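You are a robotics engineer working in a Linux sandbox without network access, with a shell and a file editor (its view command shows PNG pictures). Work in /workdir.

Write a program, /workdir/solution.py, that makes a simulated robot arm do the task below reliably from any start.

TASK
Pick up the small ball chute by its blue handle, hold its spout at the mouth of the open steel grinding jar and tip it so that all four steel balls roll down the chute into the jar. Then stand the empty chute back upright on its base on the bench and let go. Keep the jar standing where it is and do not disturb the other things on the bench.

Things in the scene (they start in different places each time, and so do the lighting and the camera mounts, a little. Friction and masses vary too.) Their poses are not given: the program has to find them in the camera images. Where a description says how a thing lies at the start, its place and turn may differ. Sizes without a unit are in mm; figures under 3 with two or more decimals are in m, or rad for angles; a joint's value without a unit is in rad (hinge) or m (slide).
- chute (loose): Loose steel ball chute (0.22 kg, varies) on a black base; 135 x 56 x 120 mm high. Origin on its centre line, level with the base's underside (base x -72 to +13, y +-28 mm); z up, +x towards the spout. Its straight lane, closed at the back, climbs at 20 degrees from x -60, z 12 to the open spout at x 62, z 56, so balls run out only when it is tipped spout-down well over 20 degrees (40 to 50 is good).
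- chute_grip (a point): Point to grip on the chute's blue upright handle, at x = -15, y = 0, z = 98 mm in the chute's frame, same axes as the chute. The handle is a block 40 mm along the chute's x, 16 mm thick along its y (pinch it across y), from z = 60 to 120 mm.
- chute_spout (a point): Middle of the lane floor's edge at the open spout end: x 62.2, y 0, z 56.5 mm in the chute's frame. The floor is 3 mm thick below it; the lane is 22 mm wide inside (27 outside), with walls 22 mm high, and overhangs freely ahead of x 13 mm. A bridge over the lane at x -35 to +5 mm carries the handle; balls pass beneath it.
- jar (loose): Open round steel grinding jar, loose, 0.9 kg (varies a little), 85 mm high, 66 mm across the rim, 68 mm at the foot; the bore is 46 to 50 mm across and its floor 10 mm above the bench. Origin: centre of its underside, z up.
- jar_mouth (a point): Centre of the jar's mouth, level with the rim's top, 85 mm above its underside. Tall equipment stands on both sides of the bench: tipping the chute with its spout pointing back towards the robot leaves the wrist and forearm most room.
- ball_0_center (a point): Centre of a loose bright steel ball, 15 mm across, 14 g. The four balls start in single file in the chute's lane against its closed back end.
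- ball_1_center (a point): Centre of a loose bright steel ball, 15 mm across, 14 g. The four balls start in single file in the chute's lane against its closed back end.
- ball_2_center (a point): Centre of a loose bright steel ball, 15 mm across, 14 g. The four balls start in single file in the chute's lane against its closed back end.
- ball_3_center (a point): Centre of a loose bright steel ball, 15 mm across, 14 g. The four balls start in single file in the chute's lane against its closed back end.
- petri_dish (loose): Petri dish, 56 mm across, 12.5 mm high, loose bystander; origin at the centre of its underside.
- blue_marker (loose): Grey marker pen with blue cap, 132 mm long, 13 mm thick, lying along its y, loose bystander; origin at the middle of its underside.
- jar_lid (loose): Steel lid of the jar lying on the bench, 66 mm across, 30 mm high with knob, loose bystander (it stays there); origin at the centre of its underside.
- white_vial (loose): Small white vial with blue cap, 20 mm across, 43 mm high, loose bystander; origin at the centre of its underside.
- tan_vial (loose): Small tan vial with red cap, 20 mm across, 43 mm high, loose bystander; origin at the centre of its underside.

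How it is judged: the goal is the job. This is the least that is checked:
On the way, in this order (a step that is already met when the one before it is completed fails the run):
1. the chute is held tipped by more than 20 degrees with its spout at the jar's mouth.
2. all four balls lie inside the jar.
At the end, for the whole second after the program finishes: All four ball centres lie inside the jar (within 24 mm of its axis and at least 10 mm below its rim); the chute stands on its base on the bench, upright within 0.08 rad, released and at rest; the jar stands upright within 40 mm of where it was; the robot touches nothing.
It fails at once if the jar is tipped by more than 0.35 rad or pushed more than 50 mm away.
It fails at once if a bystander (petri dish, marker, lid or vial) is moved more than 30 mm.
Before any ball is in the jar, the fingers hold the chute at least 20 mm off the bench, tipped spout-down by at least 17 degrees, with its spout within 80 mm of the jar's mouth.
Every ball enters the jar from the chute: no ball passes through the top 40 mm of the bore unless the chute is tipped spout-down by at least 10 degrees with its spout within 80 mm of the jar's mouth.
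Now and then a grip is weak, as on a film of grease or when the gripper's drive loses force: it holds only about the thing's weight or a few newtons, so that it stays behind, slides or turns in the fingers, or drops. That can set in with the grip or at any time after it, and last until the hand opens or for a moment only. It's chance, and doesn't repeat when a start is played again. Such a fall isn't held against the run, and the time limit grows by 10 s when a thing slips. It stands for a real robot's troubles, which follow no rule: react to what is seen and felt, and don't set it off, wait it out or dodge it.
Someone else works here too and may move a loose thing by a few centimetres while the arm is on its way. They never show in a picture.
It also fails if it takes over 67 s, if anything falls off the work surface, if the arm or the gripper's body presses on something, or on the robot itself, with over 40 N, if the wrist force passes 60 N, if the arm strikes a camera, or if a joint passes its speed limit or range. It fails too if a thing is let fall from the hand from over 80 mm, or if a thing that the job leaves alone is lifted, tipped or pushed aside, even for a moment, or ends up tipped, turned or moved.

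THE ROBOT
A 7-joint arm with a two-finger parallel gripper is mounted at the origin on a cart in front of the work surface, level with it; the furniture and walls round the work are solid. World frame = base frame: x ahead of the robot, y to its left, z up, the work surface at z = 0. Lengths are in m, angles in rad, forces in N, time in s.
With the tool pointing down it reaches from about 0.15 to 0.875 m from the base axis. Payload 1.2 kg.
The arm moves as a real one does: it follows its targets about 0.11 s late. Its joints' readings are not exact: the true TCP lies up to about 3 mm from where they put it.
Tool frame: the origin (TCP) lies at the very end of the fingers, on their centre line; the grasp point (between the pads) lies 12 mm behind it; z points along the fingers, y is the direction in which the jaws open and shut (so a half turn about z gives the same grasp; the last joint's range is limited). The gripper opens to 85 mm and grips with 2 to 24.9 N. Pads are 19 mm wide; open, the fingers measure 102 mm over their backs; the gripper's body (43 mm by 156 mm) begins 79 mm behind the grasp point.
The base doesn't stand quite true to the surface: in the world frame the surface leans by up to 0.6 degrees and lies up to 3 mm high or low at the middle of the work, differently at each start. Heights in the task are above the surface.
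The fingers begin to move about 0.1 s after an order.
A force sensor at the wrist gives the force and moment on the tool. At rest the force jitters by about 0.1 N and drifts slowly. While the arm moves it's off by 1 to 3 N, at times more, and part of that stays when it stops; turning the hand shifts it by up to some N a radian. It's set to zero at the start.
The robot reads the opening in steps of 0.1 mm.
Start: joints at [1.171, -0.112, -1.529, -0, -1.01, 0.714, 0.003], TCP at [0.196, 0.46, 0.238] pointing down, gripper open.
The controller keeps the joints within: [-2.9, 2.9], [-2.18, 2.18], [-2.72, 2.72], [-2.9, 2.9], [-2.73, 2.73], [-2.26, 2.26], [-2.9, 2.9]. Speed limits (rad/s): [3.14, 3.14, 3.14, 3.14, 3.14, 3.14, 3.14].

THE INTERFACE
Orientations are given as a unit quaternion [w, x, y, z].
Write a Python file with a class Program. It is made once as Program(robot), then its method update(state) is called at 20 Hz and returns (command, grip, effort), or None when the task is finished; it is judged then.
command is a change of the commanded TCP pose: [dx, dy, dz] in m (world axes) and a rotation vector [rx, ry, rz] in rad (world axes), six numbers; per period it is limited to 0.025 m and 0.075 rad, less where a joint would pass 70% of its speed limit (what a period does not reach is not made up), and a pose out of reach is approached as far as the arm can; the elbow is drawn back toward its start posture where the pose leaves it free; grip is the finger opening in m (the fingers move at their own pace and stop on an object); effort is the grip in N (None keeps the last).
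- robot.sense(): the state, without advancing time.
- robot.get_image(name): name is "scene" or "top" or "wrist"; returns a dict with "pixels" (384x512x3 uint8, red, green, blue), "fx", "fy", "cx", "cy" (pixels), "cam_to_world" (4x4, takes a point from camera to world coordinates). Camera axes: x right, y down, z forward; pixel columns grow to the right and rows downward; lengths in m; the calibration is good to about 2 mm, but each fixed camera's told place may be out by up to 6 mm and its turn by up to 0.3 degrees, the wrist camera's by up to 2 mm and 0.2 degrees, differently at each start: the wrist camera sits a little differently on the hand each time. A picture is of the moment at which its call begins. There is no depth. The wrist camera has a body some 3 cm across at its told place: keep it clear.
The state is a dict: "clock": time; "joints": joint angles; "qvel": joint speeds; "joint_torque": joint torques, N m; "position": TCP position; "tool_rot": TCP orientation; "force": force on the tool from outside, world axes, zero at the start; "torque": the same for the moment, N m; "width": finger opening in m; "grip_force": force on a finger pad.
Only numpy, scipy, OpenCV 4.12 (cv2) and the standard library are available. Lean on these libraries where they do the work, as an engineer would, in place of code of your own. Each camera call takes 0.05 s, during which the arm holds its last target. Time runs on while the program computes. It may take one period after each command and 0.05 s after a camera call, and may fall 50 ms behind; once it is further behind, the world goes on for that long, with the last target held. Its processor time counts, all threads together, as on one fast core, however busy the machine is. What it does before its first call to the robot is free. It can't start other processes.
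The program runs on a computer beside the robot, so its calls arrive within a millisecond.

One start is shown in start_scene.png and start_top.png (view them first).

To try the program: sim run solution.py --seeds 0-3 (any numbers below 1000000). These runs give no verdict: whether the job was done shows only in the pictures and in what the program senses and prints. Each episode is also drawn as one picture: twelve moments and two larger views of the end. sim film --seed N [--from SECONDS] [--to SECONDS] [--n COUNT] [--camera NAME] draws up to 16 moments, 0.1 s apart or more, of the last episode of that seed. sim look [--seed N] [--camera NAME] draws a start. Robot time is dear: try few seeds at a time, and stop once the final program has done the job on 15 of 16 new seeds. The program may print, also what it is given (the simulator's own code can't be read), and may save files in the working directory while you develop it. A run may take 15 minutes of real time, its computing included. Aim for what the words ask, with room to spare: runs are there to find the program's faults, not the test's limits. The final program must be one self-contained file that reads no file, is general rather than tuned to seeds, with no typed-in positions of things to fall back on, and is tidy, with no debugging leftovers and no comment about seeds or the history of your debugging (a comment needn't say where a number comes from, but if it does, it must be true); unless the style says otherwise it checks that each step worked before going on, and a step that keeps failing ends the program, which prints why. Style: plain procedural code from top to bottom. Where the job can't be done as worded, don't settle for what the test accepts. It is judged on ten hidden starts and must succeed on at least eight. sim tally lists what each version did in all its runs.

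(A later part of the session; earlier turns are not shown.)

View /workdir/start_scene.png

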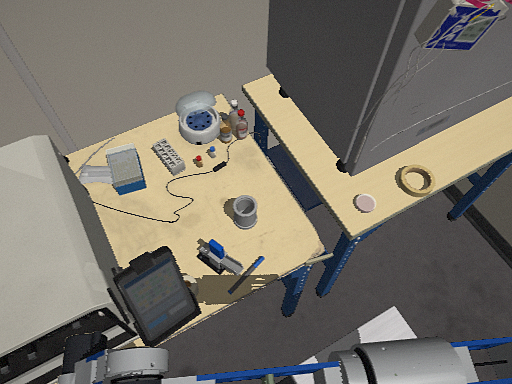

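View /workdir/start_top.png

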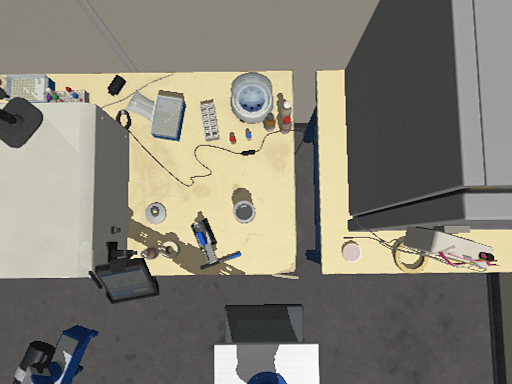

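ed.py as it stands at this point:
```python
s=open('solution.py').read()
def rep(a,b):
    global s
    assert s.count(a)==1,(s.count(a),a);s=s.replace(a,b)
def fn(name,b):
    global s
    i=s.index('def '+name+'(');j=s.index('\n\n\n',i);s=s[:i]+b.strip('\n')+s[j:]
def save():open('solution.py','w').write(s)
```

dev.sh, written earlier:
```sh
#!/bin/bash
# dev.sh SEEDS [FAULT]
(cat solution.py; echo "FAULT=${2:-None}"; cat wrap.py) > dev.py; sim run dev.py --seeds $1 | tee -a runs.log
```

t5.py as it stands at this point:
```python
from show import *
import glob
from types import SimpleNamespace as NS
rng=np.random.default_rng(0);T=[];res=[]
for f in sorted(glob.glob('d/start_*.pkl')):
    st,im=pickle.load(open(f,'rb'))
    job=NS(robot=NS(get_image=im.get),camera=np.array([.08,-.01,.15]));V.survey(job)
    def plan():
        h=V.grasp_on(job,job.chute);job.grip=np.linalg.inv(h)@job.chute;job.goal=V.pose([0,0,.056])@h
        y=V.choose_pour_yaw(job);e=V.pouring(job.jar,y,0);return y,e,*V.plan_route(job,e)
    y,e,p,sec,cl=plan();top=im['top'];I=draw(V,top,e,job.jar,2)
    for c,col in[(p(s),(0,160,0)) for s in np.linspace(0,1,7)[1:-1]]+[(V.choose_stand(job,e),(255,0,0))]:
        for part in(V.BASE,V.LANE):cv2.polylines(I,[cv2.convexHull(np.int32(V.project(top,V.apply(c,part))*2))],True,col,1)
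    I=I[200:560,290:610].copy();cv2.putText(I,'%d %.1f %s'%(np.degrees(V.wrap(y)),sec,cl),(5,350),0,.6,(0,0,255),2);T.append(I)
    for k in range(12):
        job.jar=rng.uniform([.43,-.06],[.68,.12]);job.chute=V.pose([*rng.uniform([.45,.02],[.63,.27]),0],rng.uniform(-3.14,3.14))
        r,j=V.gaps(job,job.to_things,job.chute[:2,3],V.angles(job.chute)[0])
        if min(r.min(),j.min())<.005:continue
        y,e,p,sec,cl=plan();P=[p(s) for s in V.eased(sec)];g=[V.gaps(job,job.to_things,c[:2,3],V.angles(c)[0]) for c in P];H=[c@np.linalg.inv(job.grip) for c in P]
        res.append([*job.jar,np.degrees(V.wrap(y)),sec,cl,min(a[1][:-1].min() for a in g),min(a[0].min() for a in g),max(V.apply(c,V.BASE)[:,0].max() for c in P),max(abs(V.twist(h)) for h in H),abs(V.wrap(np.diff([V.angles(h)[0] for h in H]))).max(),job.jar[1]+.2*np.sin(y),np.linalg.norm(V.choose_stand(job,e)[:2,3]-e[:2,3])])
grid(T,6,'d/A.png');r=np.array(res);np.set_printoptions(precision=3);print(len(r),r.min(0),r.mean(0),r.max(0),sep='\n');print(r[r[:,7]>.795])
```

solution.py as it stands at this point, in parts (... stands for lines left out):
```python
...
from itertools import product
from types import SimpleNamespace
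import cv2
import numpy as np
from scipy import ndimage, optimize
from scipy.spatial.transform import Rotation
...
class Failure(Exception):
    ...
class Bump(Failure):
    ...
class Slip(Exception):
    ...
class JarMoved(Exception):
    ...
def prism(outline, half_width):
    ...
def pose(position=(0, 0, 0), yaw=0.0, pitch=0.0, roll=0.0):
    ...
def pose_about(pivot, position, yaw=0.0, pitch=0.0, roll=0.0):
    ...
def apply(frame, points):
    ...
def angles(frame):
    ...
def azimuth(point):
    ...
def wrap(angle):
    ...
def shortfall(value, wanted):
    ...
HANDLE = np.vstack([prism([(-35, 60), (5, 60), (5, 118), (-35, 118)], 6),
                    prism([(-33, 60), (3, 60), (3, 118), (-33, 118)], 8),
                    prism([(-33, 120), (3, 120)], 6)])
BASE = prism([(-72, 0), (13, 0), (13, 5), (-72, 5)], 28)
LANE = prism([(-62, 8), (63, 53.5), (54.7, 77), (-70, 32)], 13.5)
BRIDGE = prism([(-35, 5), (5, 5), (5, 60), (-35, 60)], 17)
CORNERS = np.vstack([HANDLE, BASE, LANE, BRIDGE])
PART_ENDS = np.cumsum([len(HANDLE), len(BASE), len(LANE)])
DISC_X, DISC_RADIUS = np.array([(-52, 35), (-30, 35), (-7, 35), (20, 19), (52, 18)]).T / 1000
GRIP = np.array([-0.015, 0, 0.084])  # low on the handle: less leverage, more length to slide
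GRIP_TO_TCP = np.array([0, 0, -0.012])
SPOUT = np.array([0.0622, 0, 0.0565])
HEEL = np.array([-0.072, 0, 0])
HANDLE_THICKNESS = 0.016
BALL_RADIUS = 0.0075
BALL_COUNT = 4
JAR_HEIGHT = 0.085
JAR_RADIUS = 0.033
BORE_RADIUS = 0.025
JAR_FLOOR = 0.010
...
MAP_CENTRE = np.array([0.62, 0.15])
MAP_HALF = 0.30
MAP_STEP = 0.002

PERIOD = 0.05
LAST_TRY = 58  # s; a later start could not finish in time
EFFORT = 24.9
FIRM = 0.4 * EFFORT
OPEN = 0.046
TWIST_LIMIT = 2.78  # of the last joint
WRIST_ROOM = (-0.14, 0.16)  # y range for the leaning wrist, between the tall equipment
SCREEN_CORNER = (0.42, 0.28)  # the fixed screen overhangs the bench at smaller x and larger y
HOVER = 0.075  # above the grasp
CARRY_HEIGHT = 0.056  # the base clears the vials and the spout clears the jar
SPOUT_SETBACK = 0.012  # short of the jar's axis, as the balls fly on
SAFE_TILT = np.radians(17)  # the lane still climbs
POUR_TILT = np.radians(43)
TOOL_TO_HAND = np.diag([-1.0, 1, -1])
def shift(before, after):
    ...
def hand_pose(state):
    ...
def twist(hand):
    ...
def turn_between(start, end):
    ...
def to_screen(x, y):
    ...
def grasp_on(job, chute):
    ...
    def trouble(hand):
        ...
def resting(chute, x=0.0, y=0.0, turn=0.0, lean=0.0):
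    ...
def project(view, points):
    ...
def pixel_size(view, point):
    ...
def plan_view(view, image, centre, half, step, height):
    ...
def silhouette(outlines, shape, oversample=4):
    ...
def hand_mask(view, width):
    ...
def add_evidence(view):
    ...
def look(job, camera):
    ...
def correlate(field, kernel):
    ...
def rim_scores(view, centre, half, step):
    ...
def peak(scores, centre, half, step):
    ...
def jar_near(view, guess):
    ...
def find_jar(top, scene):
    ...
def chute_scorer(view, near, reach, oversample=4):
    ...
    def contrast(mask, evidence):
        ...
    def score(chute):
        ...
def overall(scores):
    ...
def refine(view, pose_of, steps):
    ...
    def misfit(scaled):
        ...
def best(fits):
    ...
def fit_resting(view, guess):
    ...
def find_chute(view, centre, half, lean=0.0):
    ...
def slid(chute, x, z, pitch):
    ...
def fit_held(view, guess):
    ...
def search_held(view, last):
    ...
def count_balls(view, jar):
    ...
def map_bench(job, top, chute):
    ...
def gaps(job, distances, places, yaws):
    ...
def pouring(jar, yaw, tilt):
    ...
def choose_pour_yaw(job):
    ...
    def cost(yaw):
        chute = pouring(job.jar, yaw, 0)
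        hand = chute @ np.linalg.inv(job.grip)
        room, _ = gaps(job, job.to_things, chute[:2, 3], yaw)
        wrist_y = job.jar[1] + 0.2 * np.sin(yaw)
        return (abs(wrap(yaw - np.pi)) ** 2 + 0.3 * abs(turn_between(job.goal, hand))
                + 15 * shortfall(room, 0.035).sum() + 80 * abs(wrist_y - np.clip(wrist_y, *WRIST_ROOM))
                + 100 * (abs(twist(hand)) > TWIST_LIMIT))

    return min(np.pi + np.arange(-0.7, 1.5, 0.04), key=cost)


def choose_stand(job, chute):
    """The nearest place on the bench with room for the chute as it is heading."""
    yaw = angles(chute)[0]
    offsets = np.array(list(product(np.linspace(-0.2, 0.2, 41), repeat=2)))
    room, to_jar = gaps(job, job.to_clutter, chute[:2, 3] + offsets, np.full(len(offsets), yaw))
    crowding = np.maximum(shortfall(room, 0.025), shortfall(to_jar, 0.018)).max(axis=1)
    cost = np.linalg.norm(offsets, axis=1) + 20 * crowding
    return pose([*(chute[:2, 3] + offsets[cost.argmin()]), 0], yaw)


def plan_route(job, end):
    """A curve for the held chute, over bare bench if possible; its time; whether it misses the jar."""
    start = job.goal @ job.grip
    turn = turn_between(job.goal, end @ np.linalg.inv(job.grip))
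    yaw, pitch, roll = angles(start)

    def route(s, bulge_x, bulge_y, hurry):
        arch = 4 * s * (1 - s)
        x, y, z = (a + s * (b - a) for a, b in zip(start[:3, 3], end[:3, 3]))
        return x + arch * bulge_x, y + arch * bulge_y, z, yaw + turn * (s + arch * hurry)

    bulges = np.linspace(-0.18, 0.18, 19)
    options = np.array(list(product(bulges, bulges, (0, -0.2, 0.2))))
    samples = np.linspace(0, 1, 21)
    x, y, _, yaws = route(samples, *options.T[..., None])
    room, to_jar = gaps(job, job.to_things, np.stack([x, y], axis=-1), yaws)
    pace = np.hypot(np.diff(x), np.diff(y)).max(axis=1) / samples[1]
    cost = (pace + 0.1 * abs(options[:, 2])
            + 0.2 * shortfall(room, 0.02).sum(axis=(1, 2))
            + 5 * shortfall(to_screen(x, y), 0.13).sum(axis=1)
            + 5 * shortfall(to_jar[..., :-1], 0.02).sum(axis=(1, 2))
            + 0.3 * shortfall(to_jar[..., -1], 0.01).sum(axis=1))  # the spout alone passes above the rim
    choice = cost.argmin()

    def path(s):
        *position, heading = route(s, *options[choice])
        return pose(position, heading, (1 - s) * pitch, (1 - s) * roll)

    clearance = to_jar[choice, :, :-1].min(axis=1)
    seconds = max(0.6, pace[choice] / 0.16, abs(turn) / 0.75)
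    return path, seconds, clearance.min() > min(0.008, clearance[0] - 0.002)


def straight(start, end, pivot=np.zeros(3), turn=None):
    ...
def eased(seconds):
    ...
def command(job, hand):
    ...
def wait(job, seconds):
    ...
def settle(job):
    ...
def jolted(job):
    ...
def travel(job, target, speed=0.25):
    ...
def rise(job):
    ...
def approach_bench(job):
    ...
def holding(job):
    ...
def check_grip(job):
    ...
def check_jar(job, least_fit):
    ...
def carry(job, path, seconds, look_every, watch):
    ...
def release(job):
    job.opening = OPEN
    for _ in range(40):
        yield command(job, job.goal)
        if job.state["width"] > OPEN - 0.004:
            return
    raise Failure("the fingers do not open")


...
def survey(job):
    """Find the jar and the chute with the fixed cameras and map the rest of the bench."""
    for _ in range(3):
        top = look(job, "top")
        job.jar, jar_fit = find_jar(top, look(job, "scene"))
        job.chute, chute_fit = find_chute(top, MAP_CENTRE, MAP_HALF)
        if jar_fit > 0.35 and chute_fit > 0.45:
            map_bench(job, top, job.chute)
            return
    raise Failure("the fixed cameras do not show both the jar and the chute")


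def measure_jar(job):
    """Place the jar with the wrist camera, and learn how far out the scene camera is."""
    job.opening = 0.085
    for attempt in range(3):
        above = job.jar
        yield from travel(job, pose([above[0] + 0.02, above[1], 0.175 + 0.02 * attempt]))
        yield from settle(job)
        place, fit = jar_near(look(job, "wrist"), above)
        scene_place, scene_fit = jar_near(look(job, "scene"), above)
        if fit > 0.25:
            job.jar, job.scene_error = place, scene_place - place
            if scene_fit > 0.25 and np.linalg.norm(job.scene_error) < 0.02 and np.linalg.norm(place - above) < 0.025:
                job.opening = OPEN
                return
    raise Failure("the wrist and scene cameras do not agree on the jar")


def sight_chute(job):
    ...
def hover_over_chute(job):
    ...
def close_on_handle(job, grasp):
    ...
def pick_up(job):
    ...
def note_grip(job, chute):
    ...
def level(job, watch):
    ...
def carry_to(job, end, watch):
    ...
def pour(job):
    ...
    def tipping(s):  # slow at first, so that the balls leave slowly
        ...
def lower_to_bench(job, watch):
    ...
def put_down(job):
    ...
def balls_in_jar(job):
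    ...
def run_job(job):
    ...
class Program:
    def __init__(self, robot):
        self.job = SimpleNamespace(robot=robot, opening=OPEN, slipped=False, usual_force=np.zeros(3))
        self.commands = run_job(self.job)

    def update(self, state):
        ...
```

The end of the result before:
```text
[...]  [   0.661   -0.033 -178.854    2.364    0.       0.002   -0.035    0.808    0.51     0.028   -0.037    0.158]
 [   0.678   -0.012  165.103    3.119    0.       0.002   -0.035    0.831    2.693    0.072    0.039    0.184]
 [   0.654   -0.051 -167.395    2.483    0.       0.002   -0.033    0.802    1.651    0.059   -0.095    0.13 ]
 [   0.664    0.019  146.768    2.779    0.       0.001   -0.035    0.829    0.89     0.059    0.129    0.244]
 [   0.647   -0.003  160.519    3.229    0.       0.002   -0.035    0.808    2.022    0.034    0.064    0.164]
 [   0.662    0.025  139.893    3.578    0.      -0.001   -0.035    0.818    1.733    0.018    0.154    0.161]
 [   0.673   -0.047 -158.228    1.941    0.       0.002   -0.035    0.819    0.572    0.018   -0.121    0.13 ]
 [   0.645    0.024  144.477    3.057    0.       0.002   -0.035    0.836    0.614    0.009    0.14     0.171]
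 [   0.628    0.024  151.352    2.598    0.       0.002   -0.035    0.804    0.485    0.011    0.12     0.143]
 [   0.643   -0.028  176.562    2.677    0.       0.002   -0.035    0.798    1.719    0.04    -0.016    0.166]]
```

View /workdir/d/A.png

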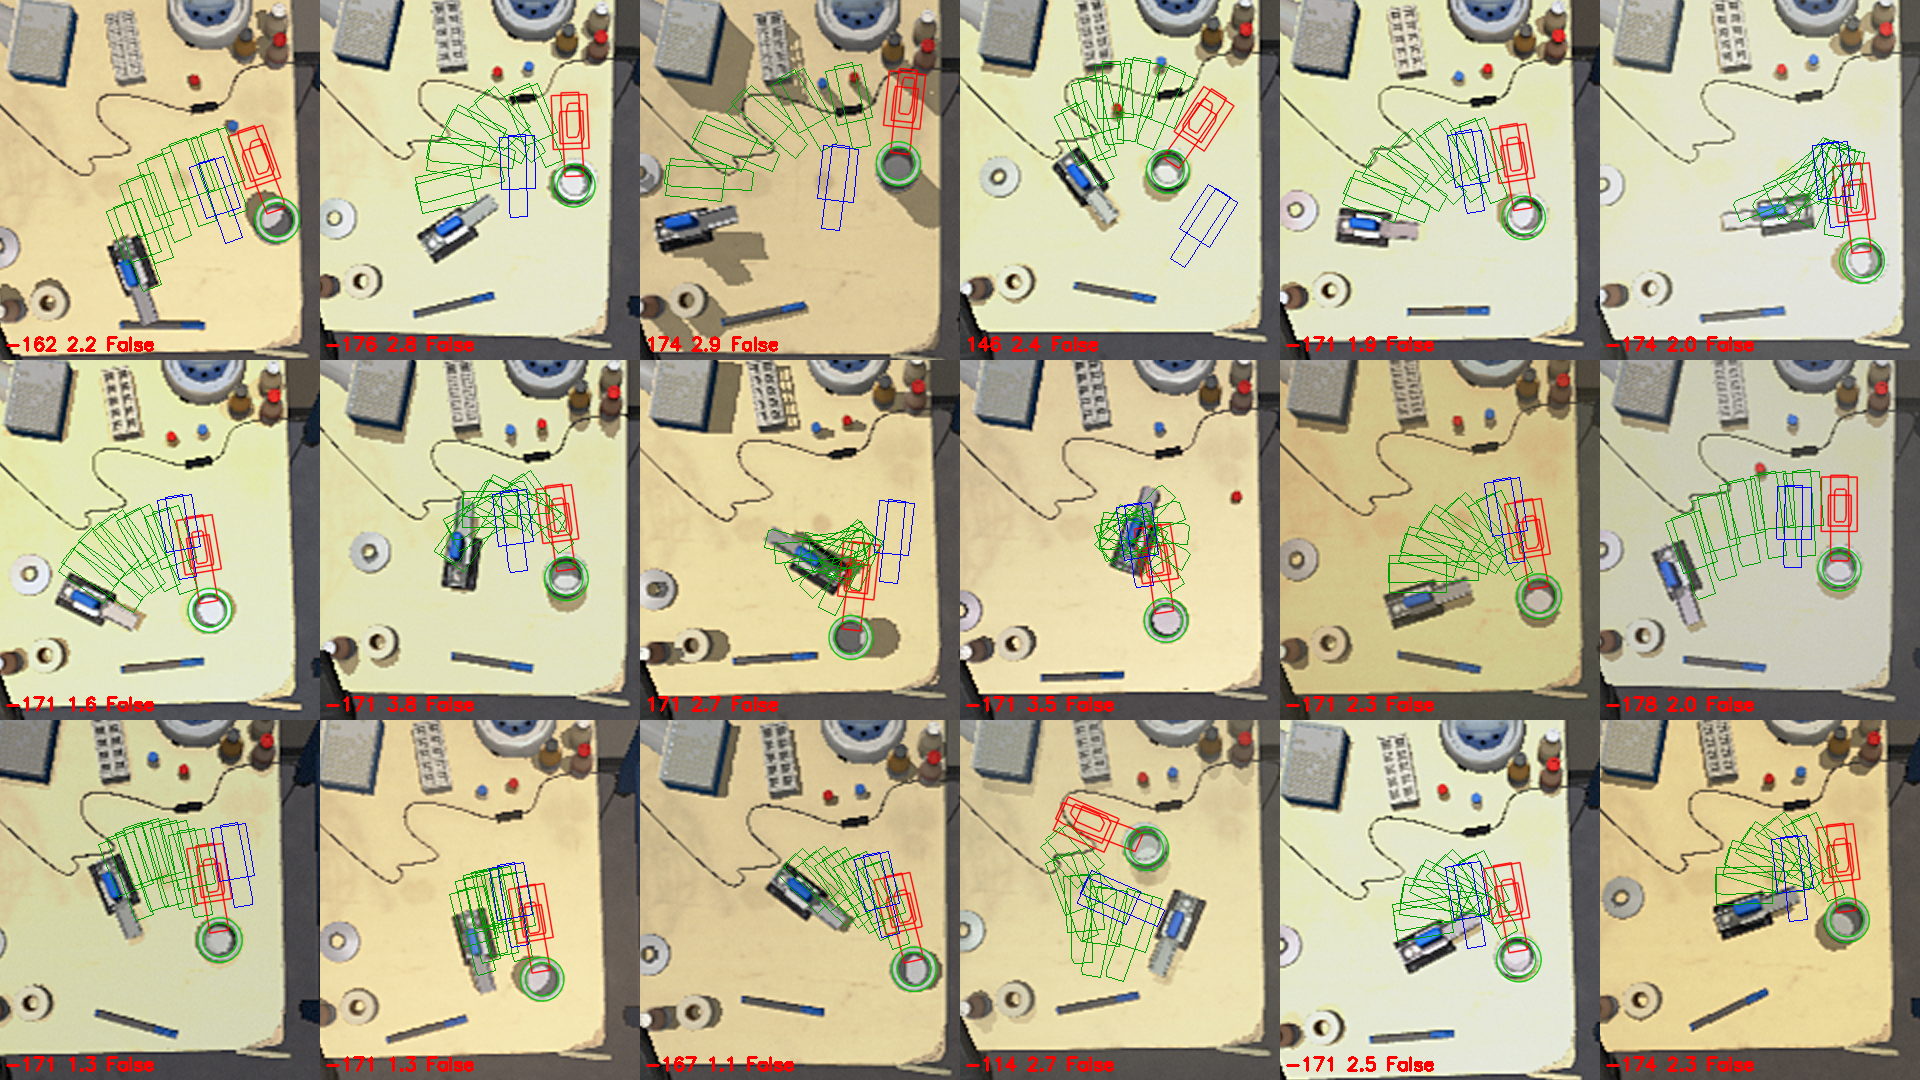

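```bash
cd /workdir; export OMP_NUM_THREADS=1; python3 - <<'E'
from ed import *
fn('map_bench','''
def map_bench(job, top):
    """Map the distance to big things (which may be tall), to all things, and to those and cables."""
    jar_box = np.array(list(product((-0.034, 0.034), (-0.034, 0.034), (0, JAR_HEIGHT)))) + [*job.jar, 0]
    outlines = np.split(project(top, apply(job.chute, CORNERS)), PART_ENDS) + [project(top, jar_box)]
    others = ~ndimage.binary_dilation(silhouette(outlines, top["seen"].shape), iterations=3)
    red, green, _ = cv2.split(top["pixels"])
    things = (top["solid"] > -0.3) | (green < 0.72 * red)
    things = ndimage.binary_opening(ndimage.binary_closing(things), np.ones((3, 3))) & others
    labels, _ = ndimage.label(ndimage.binary_opening(things, np.ones((5, 5))))
    areas = np.bincount(labels.ravel()) * pixel_size(top, [*MAP_CENTRE, 0]) ** 2
    big = (labels > 0) & (areas[labels] > 8e-4)
    cables = (cv2.morphologyEx(green, cv2.MORPH_BLACKHAT, np.ones((5, 5), np.uint8)) > 50) & others

    def signed_distance(mask):
        taken = plan_view(top, mask, MAP_CENTRE, MAP_HALF, MAP_STEP, 0.02) > 0.5
        return MAP_STEP * (ndimage.distance_transform_edt(~taken) - ndimage.distance_transform_edt(taken))

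    job.to_big, job.to_things, job.to_clutter = map(signed_distance, (big, things, things | cables))
''')
rep('map_bench(job, top, job.chute)','map_bench(job, top)')
fn('gaps','''
def disc_centres(places, yaws):
    forward = np.stack([np.cos(yaws), np.sin(yaws)], axis=-1)
    return places[..., None, :] + DISC_X[:, None] * forward[..., None, :]


def room(job, distances, discs):
    """The gap between each of the chute's discs and what a map shows."""
    cells = np.moveaxis((discs + job.top_error - MAP_CENTRE + MAP_HALF) / MAP_STEP, -1, 0)
    return ndimage.map_coordinates(distances, cells, order=1, cval=-0.05) - DISC_RADIUS


def room_to_jar(job, discs):
    return np.linalg.norm(discs - job.jar, axis=-1) - JAR_RADIUS - DISC_RADIUS
''')
rep('''        room, _ = gaps(job, job.to_things, chute[:2, 3], yaw)
''','''        discs = disc_centres(chute[:2, 3], yaw)
''')
rep('''        return (abs(wrap(yaw - np.pi)) ** 2 + 0.3 * abs(turn_between(job.goal, hand))
                + 15 * shortfall(room, 0.035).sum() + 80 * abs(wrist_y - np.clip(wrist_y, *WRIST_ROOM))
''','''        return (wrap(yaw - np.pi) ** 2 + 0.3 * abs(turn_between(job.goal, hand))
                + 10 * shortfall(room(job, job.to_things, discs), 0.03).max()
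                + 150 * shortfall(room(job, job.to_big, discs), 0.015).max()
                + ((wrist_y - np.clip(wrist_y, *WRIST_ROOM)) / 0.015) ** 2
''')
fn('choose_stand','''
def choose_stand(job, chute):
    """The nearest place on the bench with room for the chute, without turning the last joint."""
    offsets = np.array(list(product(np.linspace(-0.2, 0.2, 41), repeat=2)))
    places = chute[:2, 3] + offsets
    yaws = angles(chute)[0] + azimuth(places.T) - azimuth(chute[:2, 3])
    discs = disc_centres(places, yaws)
    crowding = (shortfall(room(job, job.to_clutter, discs), 0.022).max(axis=1)
                + shortfall(room_to_jar(job, discs), 0.018).max(axis=1) + shortfall(to_screen(*places.T), 0.15))
    choice = np.argmin(np.linalg.norm(offsets, axis=1) + 20 * crowding)
    return pose([*places[choice], 0], yaws[choice])
''')
rep('''    room, to_jar = gaps(job, job.to_things, np.stack([x, y], axis=-1), yaws)
''','''    discs = disc_centres(np.stack([x, y], axis=-1), yaws)
    base_to_jar, lane_to_jar = np.split(room_to_jar(job, discs), [BASE_DISCS], axis=2)
''')
i=s=None
import ed
a=ed.s.index('    cost = (pace');b=ed.s.index('    choice = cost.argmin()')
ed.s=ed.s[:a]+'''    crowding = (0.4 * shortfall(room(job, job.to_things, discs), 0.02).max(axis=2)
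                + 5 * shortfall(room(job, job.to_big, discs), 0.015).max(axis=2)
                + 5 * shortfall(to_screen(x, y), 0.13)
                + 5 * shortfall(base_to_jar, 0.016).max(axis=2)
                + 0.1 * shortfall(lane_to_jar, 0.01).max(axis=2))  # the lane passes above the rim
    cost = pace + 0.1 * abs(options[:, 2]) + crowding.sum(axis=1)
'''+ed.s[b:]
rep('to_jar[choice, :, :-1].min(axis=1)','base_to_jar[choice].min(axis=1)')
rep('min(0.008, clearance[0]','min(0.006, clearance[0]')
rep('GRIP = np.array','BASE_DISCS = 3\nGRIP = np.array')
rep('WRIST_ROOM = (-0.14, 0.16)','WRIST_ROOM = (-0.135, 0.15)')
rep('''    job.opening = 0.085
''','''    job.opening = 0.085
    top_place = job.jar
''')
rep('''                job.opening = OPEN
                return''','''                if np.linalg.norm(top_place - place) < 0.016:  # any more, and the jar was moved
                    job.top_error = top_place - place
                job.opening = OPEN
                return''')
rep('how far out the scene camera is','how far out the fixed cameras are')
rep('usual_force=np.zeros(3))','usual_force=np.zeros(3),\n                                   top_error=np.zeros(2))')
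save()
t=open('t5.py').read().replace("camera=np","top_error=0,camera=np").replace('rng=np','V.gaps=lambda job,m,p,y:(V.room(job,job.to_big,V.disc_centres(p,y)),V.room_to_jar(job,V.disc_centres(p,y)));rng=np').replace('a[1][:-1]','a[1][:3]').replace('r[r[:,7]>.795]','r[(r[:,6]<.004)|(r[:,4]==0)]')
open('t5.py','w').write(t)
E
rm d/A.png; python3 t5.py
```

View /workdir/d/A.png

```text
155
[   0.43    -0.06  -178.854    0.6      0.      -0.019   -0.032    0.578    0.043    0.      -0.134    0.05 ]
[  0.562   0.022 -16.334   2.54    0.948   0.012   0.037   0.718   1.635   0.045   0.011   0.092]
[  0.678   0.119 178.854   5.35    1.      0.013   0.125   0.823   2.778   0.072   0.151   0.255]
[[   0.589   -0.011  167.395    3.736    0.       0.005    0.017    0.738    1.199    0.02     0.032    0.112]
 [   0.536    0.098  171.979    3.49     0.      -0.003    0.024    0.727    1.696    0.032    0.126    0.063]
 [   0.675    0.092 -178.854    5.347    0.      -0.009    0.014    0.822    0.616    0.003    0.088    0.149]
 [   0.67     0.069 -174.27     3.26     0.      -0.002   -0.001    0.818    0.369    0.005    0.049    0.136]
 [   0.613    0.035  149.06     4.788    0.      -0.003    0.031    0.753    1.731    0.02     0.138    0.143]
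 [   0.673   -0.047 -162.811    5.35     0.      -0.011   -0.032    0.821    0.573    0.008   -0.106    0.134]
 [   0.639   -0.057 -160.519    3.727    1.       0.007   -0.028    0.786    2.763    0.071   -0.124    0.108]
 [   0.645    0.024  146.768    4.96     0.      -0.019    0.014    0.782    0.545    0.005    0.134    0.17 ]
 [   0.677    0.087 -178.854    5.324    0.      -0.002    0.014    0.823    1.14     0.029    0.083    0.141]]
```

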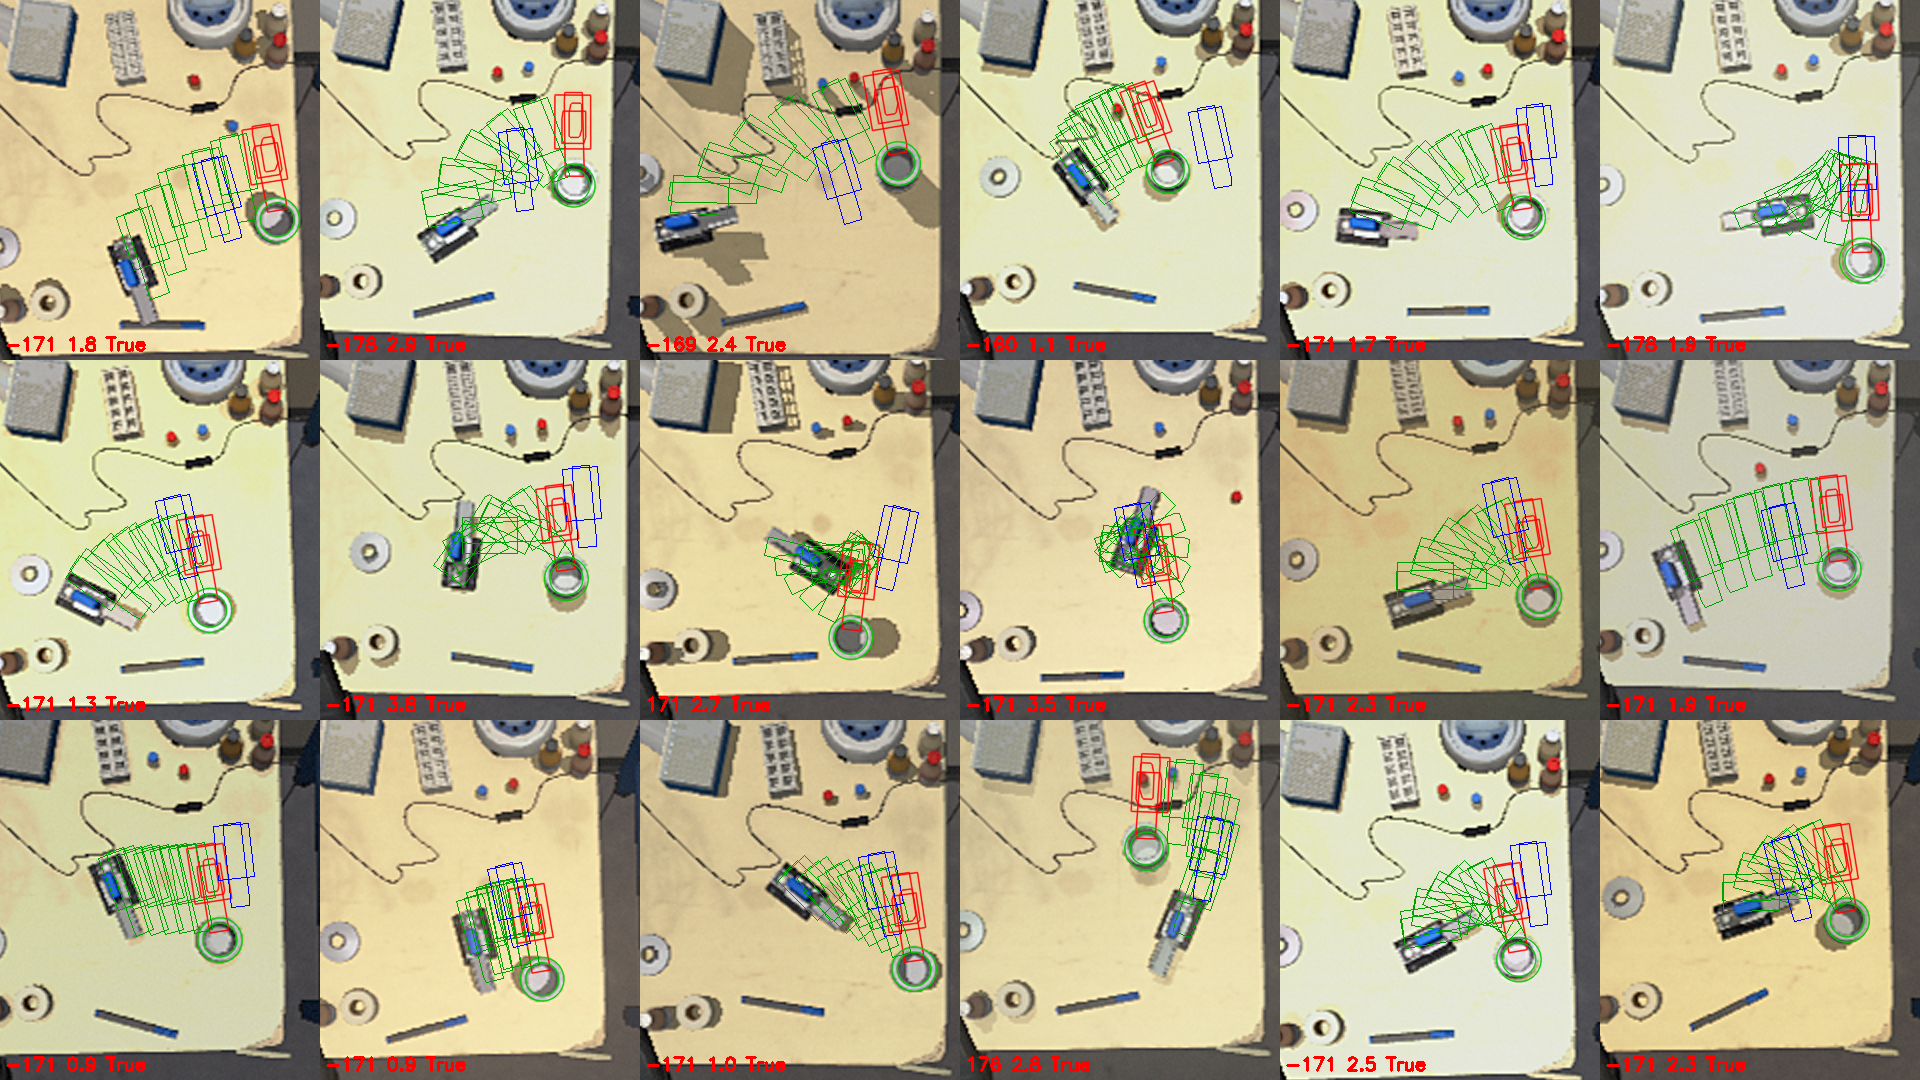

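```bash
cd /workdir; export OMP_NUM_THREADS=1; python3 - <<'E'
from ed import *
rep('(wrap(yaw - np.pi) ** 2 + 0.3 * abs','(0.6 * wrap(yaw - np.pi) ** 2 + 0.2 * abs')
rep('''                + 150 * shortfall(room(job, job.to_big, discs), 0.015).max()''','''                + (shortfall(room(job, job.to_big, discs), 0.04).max() / 0.02) ** 2''')
rep('''    choice = np.argmin(np.linalg.norm(offsets, axis=1) + 20 * crowding)''','''    near_edge = shortfall(room(job, job.to_big, discs), 0.05).max(axis=1)
    choice = np.argmin(np.linalg.norm(offsets, axis=1) + near_edge + 20 * crowding)''')
rep('big things (which may be tall),',"big things (maybe tall) and the bench's edge,");rep('to all things, and to those and cables','to all things, and to cables too')
save()
E
python3 t5.py; grep -n "d/start\|^seed" /dev/null; ./dev.sh 11; ./dev.sh 14-17;  ./dev.sh 20 "('tilt>23','weak',99)"; ./dev.sh 21 "('tilt>26','drive',.3)"; ./dev.sh 22 "('ph==\"level\"','drop',.6)"; ./dev.sh 23 "('ph==\"pour\" and abs(st[\"qvel\"]).max()>.4','drop',.4)"
```

```text
155
[   0.43    -0.06  -178.854    0.6      0.      -0.019   -0.032    0.578    0.063    0.      -0.136    0.05 ]
[  0.562   0.022 -52.894   2.428   0.974   0.012   0.042   0.713   1.643   0.047  -0.02    0.088]
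[  0.678   0.119 178.854   5.35    1.      0.013   0.122   0.821   2.778   0.072   0.15    0.22 ]
[[   0.536    0.098  169.687    3.481    0.      -0.003    0.024    0.727    1.696    0.031    0.134    0.063]
 [   0.613    0.035  153.644    4.757    0.       0.       0.034    0.756    1.727    0.022    0.123    0.134]
 [   0.673   -0.047 -162.811    5.35     0.      -0.011   -0.032    0.821    0.573    0.008   -0.106    0.149]
 [   0.639   -0.057 -160.519    3.727    1.       0.007   -0.028    0.786    2.763    0.071   -0.124    0.125]
 [   0.645    0.024  146.768    4.96     0.      -0.019    0.014    0.782    0.545    0.005    0.134    0.192]]
seed 11: ran (26.87 s, 0.57 s of it while the program computed)
  peaks (forces smoothed over 0.04 s; joint_speed as a share of its limit): {'wrist_N': 3.77, 'joint_speed': 0.32}
  printed:
    Done: four balls are in the jar and the chute stands on the bench.
    d/run_437465.pkl
seed 11 drawn, picture: /workdir/pics/film_38_11.png
1 run
seed 14: ran (42.27 s, 0.87 s of it while the program computed)
  peaks (forces smoothed over 0.04 s; joint_speed as a share of its limit): {'wrist_N': 3.51, 'joint_speed': 0.33}
  printed:
    Stopped: only 3 balls are seen in the jar after pouring twice.
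    d/run_435279.pkl
seed 15: ran (25.62 s, 0.52 s of it while the program computed)
  peaks (forces smoothed over 0.04 s; joint_speed as a share of its limit): {'wrist_N': 3.39, 'joint_speed': 0.5}
  printed:
    Done: four balls are in the jar and the chute stands on the bench.
    d/run_442960.pkl
seed 16: ran (24.01 s, 0.66 s of it while the program computed)
  peaks (forces smoothed over 0.04 s; joint_speed as a share of its limit): {'wrist_N': 3.88, 'joint_speed': 0.31}
  printed:
    Done: four balls are in the jar and the chute stands on the bench.
    d/run_441560.pkl
seed 17: ran (26.28 s, 0.43 s of it while the program computed)
  peaks (forces smoothed over 0.04 s; joint_speed as a share of its limit): {'wrist_N': 3.56, 'joint_speed': 0.35}
  printed:
    Done: four balls are in the jar and the chute stands on the bench.
    d/run_459533.pkl
seed 14 drawn, picture: /workdir/pics/film_42_14.png
seed 15 drawn, picture: /workdir/pics/film_42_15.png
seed 16 drawn, picture: /workdir/pics/film_42_16.png
seed 17 drawn, picture: /workdir/pics/film_42_17.png
4 run
seed 20: ran (45.27 s, 1.67 s of it while the program computed)
  peaks (forces smoothed over 0.04 s; joint_speed as a share of its limit): {'wrist_N': 3.97, 'joint_speed': 0.38}
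  printed:
    fault at 17.575
    Slip: the chute moved in the fingers; setting the chute down.
    Done: four balls are in the jar and the chute stands on the bench.
    d/run_463569.pkl
seed 20 drawn, picture: /workdir/pics/film_43_20.png
1 run
seed 21: ran (22.07 s, 0.92 s of it while the program computed)
  peaks (forces smoothed over 0.04 s; joint_speed as a share of its limit): {'wrist_N': 3.23, 'joint_speed': 0.45}
  printed:
    fault at 12.775
    Slip: the grip lost its force; setting the chute down.
    Done: four balls are in the jar and the chute stands on the bench.
    d/run_477200.pkl
seed 21 drawn, picture: /workdir/pics/film_44_21.png
1 run
seed 22: ran (35.35 s, 1.75 s of it while the program computed)
  peaks (forces smoothed over 0.04 s; joint_speed as a share of its limit): {'wrist_N': 3.5, 'joint_speed': 0.31}
  printed:
    fault at 8.1333
    Slip: the chute moved in the fingers; setting the chute down.
    Done: four balls are in the jar and the chute stands on the bench.
    d/run_473677.pkl
seed 22 drawn, picture: /workdir/pics/film_45_22.png
1 run
seed 23: ran (37.07 s, 3.07 s of it while the program computed)
  peaks (forces smoothed over 0.04 s; joint_speed as a share of its limit): {'wrist_N': 3.77, 'joint_speed': 0.44}
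  printed:
    fault at 10.3583
    Slip: the chute is not seen in the fingers; setting the chute down.
    Done: four balls are in the jar and the chute stands on the bench.
    d/run_443857.pkl
seed 23 drawn, picture: /workdir/pics/film_46_23.png
1 run
```

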